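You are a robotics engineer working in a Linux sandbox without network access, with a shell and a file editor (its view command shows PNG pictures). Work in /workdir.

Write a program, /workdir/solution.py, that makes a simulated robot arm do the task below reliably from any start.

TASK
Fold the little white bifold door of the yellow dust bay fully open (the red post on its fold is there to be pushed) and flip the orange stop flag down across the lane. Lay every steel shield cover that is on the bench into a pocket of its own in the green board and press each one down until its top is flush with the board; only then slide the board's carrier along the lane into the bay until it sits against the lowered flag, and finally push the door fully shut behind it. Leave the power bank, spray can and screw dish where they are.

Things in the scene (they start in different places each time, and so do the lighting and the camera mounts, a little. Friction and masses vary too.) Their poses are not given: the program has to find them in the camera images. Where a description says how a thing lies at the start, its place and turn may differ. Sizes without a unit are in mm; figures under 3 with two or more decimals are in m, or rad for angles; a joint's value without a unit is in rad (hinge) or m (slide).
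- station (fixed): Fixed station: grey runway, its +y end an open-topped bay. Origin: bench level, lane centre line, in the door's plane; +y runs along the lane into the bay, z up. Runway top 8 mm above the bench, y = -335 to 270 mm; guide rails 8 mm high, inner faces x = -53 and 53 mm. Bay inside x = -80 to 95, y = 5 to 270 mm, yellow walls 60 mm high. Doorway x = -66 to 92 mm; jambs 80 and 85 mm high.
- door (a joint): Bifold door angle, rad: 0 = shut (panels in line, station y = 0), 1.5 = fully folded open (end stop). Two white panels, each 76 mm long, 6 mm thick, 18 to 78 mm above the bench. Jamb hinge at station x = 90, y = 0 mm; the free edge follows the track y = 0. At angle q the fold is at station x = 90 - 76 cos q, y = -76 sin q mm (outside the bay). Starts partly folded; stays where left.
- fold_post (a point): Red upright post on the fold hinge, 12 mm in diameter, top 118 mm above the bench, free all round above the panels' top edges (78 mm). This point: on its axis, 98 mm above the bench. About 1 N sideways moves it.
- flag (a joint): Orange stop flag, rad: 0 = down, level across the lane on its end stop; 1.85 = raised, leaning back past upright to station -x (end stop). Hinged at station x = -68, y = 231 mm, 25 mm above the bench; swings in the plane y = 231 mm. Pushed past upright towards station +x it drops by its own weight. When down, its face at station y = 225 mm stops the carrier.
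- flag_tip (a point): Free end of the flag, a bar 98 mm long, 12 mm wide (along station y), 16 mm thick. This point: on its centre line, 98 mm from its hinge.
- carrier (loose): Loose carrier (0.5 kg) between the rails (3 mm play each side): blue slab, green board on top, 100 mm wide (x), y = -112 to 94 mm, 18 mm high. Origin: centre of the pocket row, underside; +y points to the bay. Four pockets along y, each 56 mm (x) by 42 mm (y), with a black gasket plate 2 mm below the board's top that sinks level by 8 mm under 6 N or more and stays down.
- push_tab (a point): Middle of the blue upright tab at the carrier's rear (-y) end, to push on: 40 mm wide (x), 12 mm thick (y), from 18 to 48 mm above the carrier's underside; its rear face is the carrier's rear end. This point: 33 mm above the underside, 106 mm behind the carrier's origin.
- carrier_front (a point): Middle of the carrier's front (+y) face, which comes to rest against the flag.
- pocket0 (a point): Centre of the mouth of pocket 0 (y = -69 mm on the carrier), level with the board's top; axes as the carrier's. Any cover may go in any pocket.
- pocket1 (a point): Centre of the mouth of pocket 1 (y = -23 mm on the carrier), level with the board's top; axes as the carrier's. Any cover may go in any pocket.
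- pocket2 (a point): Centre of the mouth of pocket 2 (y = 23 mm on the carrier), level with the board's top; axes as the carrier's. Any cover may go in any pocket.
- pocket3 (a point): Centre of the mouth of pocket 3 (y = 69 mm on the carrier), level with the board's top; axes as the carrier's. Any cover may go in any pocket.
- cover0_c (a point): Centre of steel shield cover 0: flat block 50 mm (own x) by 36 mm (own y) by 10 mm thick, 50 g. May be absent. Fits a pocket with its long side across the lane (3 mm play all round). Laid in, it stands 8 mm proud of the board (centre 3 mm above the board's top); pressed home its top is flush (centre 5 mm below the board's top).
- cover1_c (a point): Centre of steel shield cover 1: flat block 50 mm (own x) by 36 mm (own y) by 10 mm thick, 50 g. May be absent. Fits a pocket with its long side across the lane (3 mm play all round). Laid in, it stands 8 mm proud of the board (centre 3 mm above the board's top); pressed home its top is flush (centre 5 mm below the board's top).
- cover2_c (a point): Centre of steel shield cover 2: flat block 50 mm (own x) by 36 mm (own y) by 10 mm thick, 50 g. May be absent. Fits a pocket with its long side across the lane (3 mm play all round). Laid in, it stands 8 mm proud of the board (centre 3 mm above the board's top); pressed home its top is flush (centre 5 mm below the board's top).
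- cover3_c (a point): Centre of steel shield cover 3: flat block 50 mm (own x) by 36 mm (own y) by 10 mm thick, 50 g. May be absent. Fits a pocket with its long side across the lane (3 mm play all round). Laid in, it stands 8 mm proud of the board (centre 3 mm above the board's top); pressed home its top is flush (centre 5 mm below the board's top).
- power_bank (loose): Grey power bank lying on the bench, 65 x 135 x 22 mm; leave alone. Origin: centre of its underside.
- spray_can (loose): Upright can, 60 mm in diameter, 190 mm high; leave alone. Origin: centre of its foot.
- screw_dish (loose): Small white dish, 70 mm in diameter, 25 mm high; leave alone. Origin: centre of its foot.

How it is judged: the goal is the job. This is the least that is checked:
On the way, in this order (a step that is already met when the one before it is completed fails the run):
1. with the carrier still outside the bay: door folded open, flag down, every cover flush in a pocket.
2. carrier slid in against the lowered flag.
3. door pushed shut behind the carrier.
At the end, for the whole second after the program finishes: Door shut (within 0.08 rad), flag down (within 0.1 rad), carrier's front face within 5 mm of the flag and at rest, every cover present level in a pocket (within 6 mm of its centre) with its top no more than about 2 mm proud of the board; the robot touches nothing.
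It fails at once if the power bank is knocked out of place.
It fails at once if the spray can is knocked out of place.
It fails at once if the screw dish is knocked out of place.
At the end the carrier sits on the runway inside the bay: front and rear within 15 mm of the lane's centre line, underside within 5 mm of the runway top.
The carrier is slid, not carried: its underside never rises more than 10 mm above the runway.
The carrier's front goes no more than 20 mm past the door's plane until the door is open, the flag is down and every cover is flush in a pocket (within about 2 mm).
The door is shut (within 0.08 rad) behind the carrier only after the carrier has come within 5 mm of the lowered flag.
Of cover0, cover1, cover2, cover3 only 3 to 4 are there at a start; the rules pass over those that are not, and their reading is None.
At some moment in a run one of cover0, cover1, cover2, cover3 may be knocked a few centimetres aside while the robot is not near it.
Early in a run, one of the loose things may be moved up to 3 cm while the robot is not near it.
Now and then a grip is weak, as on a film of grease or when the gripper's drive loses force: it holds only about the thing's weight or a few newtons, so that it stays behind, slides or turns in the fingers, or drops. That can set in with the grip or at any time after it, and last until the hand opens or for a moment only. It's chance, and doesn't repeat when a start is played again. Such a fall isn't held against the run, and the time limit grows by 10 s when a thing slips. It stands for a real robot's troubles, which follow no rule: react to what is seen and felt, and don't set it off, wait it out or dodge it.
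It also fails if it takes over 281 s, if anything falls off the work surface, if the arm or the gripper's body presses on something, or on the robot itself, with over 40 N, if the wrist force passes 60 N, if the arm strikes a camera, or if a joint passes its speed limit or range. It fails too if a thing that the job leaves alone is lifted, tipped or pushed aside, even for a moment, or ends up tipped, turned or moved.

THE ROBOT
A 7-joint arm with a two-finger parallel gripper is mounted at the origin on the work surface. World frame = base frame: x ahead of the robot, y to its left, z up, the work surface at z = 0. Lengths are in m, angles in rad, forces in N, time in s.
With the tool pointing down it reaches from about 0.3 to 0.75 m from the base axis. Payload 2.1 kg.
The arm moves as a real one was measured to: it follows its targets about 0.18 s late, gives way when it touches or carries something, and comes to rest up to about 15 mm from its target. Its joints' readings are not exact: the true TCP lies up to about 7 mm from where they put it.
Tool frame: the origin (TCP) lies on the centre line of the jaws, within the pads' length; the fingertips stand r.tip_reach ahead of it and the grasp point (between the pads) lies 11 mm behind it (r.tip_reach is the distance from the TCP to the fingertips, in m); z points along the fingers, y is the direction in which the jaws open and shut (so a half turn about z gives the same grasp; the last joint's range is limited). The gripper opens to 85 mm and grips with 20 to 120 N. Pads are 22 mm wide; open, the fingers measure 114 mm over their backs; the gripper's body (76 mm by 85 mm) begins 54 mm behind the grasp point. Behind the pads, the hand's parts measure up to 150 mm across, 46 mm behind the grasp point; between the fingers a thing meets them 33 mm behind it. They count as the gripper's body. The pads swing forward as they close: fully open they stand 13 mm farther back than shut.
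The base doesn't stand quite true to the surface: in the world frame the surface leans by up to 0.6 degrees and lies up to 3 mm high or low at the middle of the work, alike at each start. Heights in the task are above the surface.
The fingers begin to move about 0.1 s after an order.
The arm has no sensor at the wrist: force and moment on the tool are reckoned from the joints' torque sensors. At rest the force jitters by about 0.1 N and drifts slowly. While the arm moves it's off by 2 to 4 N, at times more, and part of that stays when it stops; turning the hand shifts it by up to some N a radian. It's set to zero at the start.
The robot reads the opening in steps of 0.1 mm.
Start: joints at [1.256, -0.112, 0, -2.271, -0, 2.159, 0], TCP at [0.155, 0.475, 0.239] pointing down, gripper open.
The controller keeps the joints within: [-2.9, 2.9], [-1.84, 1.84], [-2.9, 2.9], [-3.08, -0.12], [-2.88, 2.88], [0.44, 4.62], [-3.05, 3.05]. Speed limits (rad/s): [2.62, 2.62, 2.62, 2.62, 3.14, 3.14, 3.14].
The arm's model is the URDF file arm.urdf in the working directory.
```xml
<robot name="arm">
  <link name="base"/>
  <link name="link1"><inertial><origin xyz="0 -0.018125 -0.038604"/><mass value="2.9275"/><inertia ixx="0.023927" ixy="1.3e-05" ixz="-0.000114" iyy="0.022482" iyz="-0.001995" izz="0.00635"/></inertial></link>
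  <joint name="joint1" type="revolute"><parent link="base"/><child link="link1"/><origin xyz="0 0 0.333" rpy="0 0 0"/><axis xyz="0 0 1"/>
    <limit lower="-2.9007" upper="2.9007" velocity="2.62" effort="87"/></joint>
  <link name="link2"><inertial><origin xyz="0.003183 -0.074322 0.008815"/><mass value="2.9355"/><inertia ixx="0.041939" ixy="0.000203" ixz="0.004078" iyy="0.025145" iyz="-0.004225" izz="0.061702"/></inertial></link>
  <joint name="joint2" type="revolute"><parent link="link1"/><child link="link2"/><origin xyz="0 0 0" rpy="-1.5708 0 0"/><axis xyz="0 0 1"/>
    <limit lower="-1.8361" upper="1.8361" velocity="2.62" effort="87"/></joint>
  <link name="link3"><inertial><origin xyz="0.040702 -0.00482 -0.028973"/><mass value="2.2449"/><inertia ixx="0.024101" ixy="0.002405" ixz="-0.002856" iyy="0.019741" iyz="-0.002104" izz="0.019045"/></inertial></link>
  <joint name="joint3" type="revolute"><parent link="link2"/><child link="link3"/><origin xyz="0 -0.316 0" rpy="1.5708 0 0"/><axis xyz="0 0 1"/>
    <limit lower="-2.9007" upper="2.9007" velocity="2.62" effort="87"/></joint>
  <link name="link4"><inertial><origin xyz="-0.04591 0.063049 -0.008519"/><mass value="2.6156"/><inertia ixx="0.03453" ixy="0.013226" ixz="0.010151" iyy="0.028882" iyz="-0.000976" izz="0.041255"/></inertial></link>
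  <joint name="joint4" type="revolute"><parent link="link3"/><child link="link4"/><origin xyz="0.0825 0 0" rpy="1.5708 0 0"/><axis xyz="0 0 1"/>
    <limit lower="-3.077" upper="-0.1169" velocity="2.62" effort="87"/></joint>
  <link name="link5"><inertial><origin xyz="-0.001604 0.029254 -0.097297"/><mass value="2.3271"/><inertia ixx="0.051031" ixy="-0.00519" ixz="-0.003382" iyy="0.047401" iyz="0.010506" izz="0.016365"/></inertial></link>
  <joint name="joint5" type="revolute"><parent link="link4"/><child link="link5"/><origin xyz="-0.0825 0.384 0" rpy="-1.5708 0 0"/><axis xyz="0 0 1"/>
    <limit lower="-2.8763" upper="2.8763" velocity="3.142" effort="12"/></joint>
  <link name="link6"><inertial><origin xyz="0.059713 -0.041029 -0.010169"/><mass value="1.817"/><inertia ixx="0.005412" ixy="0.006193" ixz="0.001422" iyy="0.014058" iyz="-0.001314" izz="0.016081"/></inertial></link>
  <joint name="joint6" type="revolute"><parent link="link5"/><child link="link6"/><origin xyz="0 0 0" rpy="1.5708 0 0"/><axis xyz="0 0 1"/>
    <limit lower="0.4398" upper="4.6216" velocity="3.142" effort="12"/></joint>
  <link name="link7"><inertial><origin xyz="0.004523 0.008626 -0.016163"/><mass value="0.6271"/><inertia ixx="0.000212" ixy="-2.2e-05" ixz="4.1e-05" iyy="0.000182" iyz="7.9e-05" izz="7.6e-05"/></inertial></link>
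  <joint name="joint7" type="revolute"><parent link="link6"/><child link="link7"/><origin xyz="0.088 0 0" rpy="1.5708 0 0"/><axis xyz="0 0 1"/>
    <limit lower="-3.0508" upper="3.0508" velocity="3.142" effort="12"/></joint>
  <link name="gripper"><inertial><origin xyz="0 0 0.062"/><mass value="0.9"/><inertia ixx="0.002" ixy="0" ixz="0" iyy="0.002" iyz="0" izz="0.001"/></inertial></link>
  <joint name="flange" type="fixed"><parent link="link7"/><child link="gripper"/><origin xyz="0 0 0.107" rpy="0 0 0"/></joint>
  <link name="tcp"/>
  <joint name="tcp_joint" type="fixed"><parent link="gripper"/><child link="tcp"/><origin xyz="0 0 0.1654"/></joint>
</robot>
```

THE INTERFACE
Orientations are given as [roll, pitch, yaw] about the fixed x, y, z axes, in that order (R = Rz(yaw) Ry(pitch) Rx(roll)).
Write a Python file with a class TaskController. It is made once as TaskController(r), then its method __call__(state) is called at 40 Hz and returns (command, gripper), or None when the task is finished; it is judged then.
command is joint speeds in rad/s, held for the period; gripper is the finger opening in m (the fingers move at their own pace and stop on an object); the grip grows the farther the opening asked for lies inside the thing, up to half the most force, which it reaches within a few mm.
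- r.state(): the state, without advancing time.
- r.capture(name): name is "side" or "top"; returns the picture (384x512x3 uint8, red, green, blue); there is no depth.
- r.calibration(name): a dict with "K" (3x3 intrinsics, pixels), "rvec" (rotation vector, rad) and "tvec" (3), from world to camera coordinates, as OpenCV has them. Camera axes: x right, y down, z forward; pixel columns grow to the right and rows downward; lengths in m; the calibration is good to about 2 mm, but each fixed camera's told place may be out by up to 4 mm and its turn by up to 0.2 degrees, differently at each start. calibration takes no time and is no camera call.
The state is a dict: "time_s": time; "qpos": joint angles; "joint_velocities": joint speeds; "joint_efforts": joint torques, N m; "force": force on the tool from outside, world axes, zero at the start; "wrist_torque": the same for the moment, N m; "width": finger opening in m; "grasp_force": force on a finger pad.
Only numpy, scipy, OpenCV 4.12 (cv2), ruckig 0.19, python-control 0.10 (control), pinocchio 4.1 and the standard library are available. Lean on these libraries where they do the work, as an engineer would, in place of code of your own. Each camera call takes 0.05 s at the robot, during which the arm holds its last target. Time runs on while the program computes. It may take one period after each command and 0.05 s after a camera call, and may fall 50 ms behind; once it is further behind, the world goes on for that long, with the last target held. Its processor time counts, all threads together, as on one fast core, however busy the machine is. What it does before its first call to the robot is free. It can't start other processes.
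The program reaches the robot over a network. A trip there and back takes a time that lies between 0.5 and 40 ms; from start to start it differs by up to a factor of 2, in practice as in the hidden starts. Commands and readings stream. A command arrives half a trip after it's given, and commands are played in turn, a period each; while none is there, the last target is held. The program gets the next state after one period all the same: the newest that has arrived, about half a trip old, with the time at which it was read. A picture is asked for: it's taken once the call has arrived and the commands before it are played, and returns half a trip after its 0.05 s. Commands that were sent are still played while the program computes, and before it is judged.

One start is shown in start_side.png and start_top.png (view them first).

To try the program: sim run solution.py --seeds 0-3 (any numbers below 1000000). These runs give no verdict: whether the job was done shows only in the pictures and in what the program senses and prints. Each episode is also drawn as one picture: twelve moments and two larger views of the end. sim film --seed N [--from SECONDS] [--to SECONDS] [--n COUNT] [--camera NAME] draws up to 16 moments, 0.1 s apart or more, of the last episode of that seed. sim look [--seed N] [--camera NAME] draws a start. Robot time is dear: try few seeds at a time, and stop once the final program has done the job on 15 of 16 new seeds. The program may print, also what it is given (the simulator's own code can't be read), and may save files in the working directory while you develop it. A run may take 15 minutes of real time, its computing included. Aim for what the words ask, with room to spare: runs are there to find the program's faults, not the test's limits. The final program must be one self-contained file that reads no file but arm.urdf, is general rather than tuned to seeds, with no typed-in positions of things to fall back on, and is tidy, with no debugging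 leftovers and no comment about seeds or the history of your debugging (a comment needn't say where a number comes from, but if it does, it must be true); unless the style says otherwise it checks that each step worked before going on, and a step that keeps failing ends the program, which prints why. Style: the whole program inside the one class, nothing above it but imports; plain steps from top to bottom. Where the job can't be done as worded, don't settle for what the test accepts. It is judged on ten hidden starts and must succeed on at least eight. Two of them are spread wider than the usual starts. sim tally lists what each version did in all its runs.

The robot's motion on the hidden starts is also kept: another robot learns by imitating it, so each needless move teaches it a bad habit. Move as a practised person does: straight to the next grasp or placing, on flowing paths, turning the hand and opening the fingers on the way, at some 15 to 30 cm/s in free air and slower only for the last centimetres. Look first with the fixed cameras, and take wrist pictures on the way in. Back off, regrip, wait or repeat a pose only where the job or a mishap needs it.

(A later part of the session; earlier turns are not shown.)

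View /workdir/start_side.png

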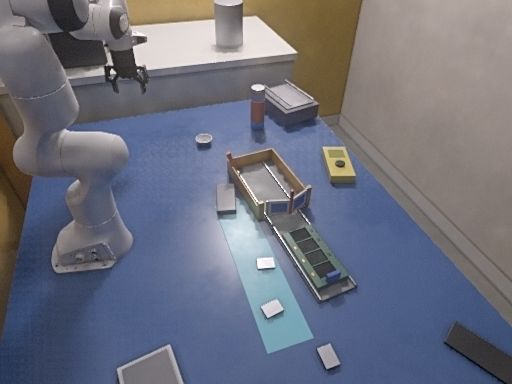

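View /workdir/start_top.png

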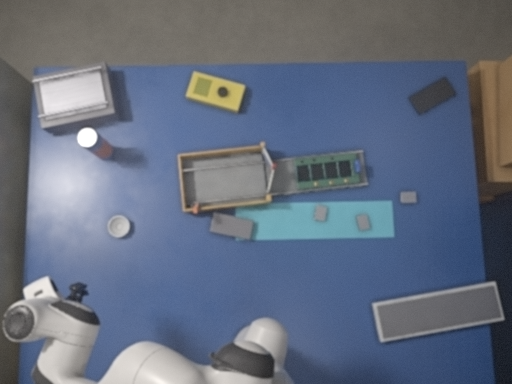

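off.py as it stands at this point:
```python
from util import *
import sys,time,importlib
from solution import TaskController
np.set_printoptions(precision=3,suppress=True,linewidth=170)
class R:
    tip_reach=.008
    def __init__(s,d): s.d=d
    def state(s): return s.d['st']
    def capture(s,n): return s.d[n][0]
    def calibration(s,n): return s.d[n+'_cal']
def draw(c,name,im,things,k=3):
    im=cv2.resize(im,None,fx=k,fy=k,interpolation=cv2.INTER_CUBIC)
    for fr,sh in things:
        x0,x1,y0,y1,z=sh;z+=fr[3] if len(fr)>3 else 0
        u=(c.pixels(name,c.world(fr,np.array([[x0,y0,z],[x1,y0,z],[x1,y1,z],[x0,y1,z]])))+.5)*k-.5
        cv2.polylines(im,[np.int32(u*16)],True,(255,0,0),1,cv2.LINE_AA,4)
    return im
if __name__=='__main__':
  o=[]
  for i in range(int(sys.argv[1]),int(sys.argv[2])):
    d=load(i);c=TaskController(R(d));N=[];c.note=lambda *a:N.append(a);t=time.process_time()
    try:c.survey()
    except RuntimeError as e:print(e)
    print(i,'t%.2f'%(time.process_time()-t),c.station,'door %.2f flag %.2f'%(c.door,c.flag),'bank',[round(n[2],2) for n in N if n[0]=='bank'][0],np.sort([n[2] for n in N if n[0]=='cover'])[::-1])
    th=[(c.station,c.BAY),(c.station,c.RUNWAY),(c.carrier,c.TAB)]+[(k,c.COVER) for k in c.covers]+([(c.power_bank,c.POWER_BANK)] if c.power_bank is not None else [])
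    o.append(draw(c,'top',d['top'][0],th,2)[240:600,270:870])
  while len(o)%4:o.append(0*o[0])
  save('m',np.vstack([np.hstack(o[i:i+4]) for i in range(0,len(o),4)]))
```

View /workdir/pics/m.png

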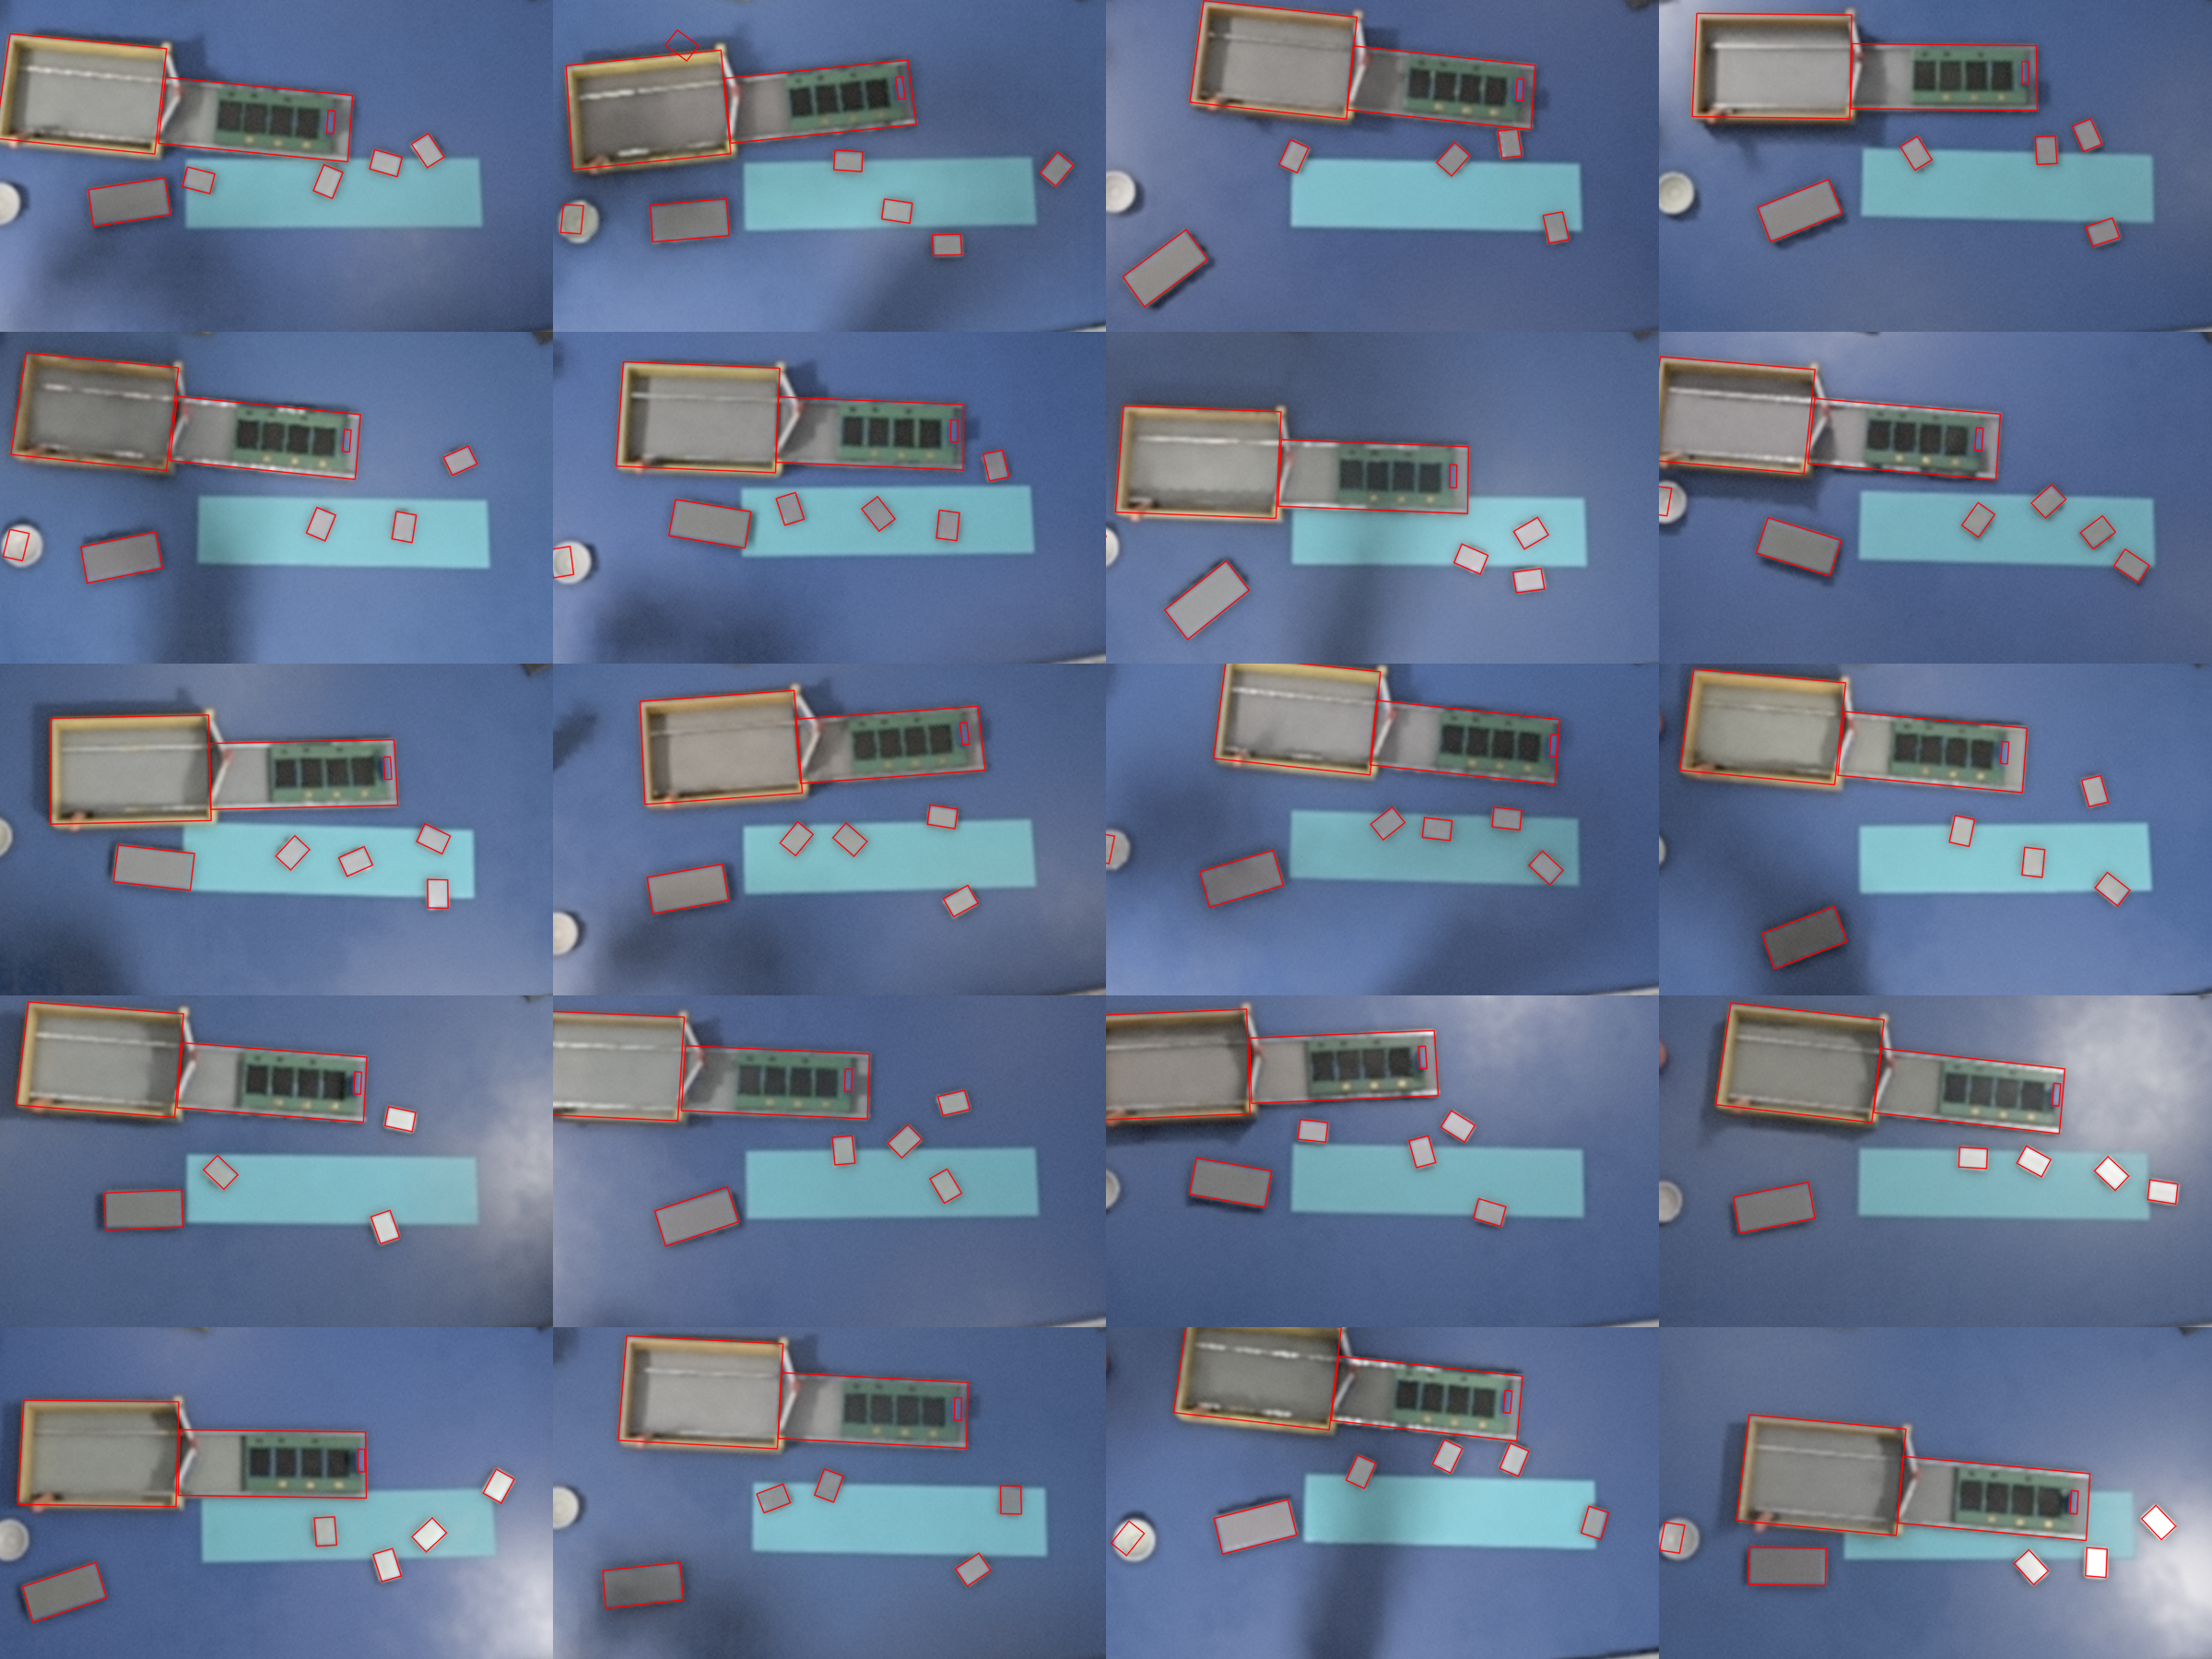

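```bash
cd /workdir; cat > feat.py <<'E'
from off import *
T=[];F=[]
for i in range(20):
    d=load(i);c=TaskController(R(d));N=[];c.note=lambda *a:N.append(a)
    try:c.survey()
    except RuntimeError as e:pass
    e=c.outline(c.COVER,.006);S=e[:,5:]==np.arange(4);S=S/S.sum(0)
    ins=np.array([(x,y,.01) for x in np.linspace(-.017,.017,7) for y in np.linspace(-.01,.01,5)])
    for n in N:
        if n[0]=='cover' and n[2]>.09:
            for v in c.views:
                if not c.visible(v,c.world(n[1],e)).all():continue
                g=(c.contrast(v,'grey',e,n[1][None],.006)@S)[0];g2=(c.contrast(v,'grey',e,n[1][None],.011)@S)[0];s=(abs(c.contrast(v,'shade',e,n[1][None],.003))@S)[0]
                p=c.world(n[1],ins)[None]
                (T if n[2]>.225 else F).append([i,v=='top',n[2],*n[1][:2],g.min(),g2.min(),g2.mean(),s.min(),c.sample(v,'shade',p).std(),c.sample(v,'grey',p).mean()])
print(np.percentile(T,[0,3,10,50,90,100],axis=0));print(np.array(F))
E
python feat.py
```

```text
[[ 0.     0.     0.228  0.303 -0.497  0.016 -0.008  0.093  0.018  0.     0.866]
 [ 0.     0.     0.249  0.314 -0.481  0.079  0.082  0.176  0.021  0.006  0.909]
 [ 1.1    0.     0.283  0.331 -0.408  0.144  0.182  0.235  0.037  0.009  0.917]
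 [ 9.5    0.5    0.396  0.428 -0.29   0.2    0.255  0.279  0.126  0.014  0.941]
 [17.     1.     0.586  0.494 -0.037  0.265  0.299  0.331  0.458  0.026  0.957]
 [19.     1.     0.722  0.542  0.06   0.335  0.364  0.371  0.676  0.036  0.981]]
[[ 0.     0.     0.143  0.387  0.399 -0.009 -0.012  0.162  0.041  0.078  0.921]
 [ 0.     1.     0.143  0.387  0.399 -0.005 -0.014  0.146  0.018  0.048  0.92 ]
 [ 0.     0.     0.112  0.592  0.458  0.106  0.174  0.208  0.073  0.171  0.815]
 [ 0.     1.     0.112  0.592  0.458 -0.008 -0.013  0.009  0.013  0.017  0.527]
 [ 1.     0.     0.187  0.362  0.368 -0.011  0.     0.22   0.048  0.05   0.926]
 [ 1.     1.     0.187  0.362  0.368 -0.004 -0.015  0.173  0.012  0.028  0.894]
 [ 1.     0.     0.114  0.649  0.439  0.112  0.182  0.245  0.048  0.212  0.814]
 [ 1.     1.     0.114  0.649  0.439 -0.002 -0.006 -0.003  0.007  0.013  0.515]
 [ 1.     0.     0.17   0.677  0.172  0.105  0.164  0.232  0.131  0.287  0.846]
 [ 1.     1.     0.17   0.677  0.172  0.002 -0.016  0.009  0.026  0.139  0.617]
 [ 3.     0.     0.145  0.373  0.405 -0.019  0.003  0.156  0.038  0.111  0.923]
 [ 3.     1.     0.145  0.373  0.405 -0.006 -0.016  0.13   0.024  0.077  0.9  ]
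 [ 3.     0.     0.094  0.365  0.412 -0.017 -0.014  0.15   0.062  0.093  0.927]
 [ 3.     1.     0.094  0.365  0.412 -0.004 -0.001  0.184  0.027  0.075  0.912]
 [ 3.     0.     0.117  0.355  0.385  0.018  0.019  0.133  0.054  0.585  0.775]
 [ 3.     1.     0.117  0.355  0.385  0.005  0.007  0.196  0.041  0.064  0.917]
 [ 4.     0.     0.164  0.364  0.383 -0.007 -0.009  0.213  0.012  0.055  0.939]
 [ 4.     1.     0.164  0.364  0.383 -0.005 -0.012  0.169  0.014  0.051  0.922]
 [ 5.     0.     0.099  0.701  0.331  0.083  0.147  0.221  0.041  0.208  0.807]
 [ 5.     1.     0.099  0.701  0.331 -0.002 -0.005 -0.002  0.013  0.009  0.525]
 [ 5.     0.     0.174  0.332  0.377 -0.003 -0.002  0.166  0.052  0.048  0.935]
 [ 5.     1.     0.174  0.332  0.377 -0.001 -0.001  0.156  0.015  0.048  0.946]
 [ 6.     0.     0.153  0.365  0.413 -0.014 -0.024  0.143  0.015  0.06   0.916]
 [ 6.     1.     0.153  0.365  0.413 -0.003 -0.01   0.148  0.012  0.048  0.922]
 [ 6.     0.     0.153  0.365  0.413 -0.014 -0.024  0.143  0.015  0.06   0.916]
 [ 6.     1.     0.153  0.365  0.413 -0.003 -0.01   0.148  0.012  0.048  0.922]
 [ 7.     0.     0.18   0.431  0.417 -0.001  0.005  0.22   0.036  0.084  0.948]
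 [ 7.     1.     0.18   0.431  0.417 -0.    -0.006  0.162  0.019  0.069  0.932]
 [ 9.     0.     0.107  0.633  0.498 -0.011 -0.01   0.051  0.01   0.042  0.645]
 [ 9.     1.     0.107  0.633  0.498 -0.011 -0.017  0.166  0.014  0.026  0.911]
 [10.     0.     0.213  0.383  0.398  0.01   0.027  0.215  0.036  0.054  0.942]
 [10.     1.     0.213  0.383  0.398 -0.001  0.001  0.212  0.011  0.033  0.943]
 [10.     0.     0.116  0.373  0.392  0.004  0.006  0.187  0.037  0.099  0.918]
 [10.     1.     0.116  0.373  0.392 -0.001  0.019  0.155  0.007  0.036  0.94 ]
 [10.     0.     0.095  0.397  0.385  0.003  0.006  0.075  0.037  0.358  0.819]
 [10.     1.     0.095  0.397  0.385 -0.001 -0.002  0.208  0.017  0.028  0.939]
 [12.     0.     0.095  0.222  0.467 -0.002 -0.003  0.186  0.01   0.106  0.932]
 [12.     1.     0.095  0.222  0.467 -0.004 -0.022  0.117  0.022  0.043  0.929]
 [12.     0.     0.09   0.685  0.429  0.087  0.131  0.159  0.053  0.288  0.77 ]
 [12.     1.     0.09   0.685  0.429 -0.004 -0.008  0.011  0.014  0.022  0.626]
 [14.     0.     0.099  0.556  0.488  0.036  0.058  0.146  0.076  0.223  0.741]
 [14.     1.     0.099  0.556  0.488 -0.009 -0.019  0.006  0.015  0.021  0.623]
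 [14.     0.     0.173  0.367  0.414 -0.01  -0.011  0.186  0.026  0.082  0.912]
 [14.     1.     0.173  0.367  0.414 -0.003 -0.005  0.162  0.029  0.062  0.925]
 [14.     0.     0.132  0.717  0.226  0.052  0.013  0.148  0.099  0.252  0.799]
 [14.     1.     0.132  0.717  0.226  0.003 -0.001  0.058  0.014  0.03   0.629]
 [15.     0.     0.124  0.361  0.42  -0.018 -0.025  0.153  0.024  0.042  0.928]
 [15.     1.     0.124  0.361  0.42  -0.004 -0.009  0.128  0.014  0.066  0.92 ]
 [15.     0.     0.094  0.349  0.437 -0.009 -0.011  0.143  0.014  0.036  0.929]
 [15.     1.     0.094  0.349  0.437  0.005  0.007  0.154  0.037  0.233  0.908]
 [16.     0.     0.145  0.384  0.413 -0.012 -0.017  0.199  0.019  0.03   0.929]
 [16.     1.     0.145  0.384  0.413 -0.003 -0.005  0.196  0.035  0.04   0.926]
 [16.     0.     0.145  0.384  0.413 -0.012 -0.017  0.199  0.019  0.03   0.929]
 [16.     1.     0.145  0.384  0.413 -0.003 -0.005  0.196  0.035  0.04   0.926]
 [16.     0.     0.093  0.376  0.428 -0.015 -0.01   0.149  0.016  0.025  0.927]
 [16.     1.     0.093  0.376  0.428  0.001 -0.011  0.174  0.05   0.283  0.885]
 [17.     0.     0.127  0.41   0.419 -0.015 -0.005  0.124  0.054  0.069  0.924]
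 [17.     1.     0.127  0.41   0.419 -0.003 -0.007  0.112  0.013  0.042  0.925]
 [17.     0.     0.095  0.695  0.366  0.094  0.149  0.189  0.083  0.212  0.792]
 [17.     1.     0.095  0.695  0.366 -0.003 -0.007 -0.004  0.01   0.022  0.58 ]
 [18.     0.     0.179  0.337  0.377 -0.009 -0.003  0.156  0.029  0.06   0.927]
 [18.     1.     0.179  0.337  0.377 -0.002  0.     0.167  0.013  0.044  0.932]
 [19.     0.     0.18   0.377  0.367 -0.016 -0.026  0.161  0.02   0.028  0.927]
 [19.     1.     0.18   0.377  0.367 -0.003 -0.007  0.2    0.025  0.043  0.938]
 [19.     0.     0.096  0.487  0.31   0.104  0.142  0.171  0.06   0.255  0.758]
 [19.     1.     0.096  0.487  0.31  -0.006 -0.004  0.002  0.014  0.012  0.592]]
```

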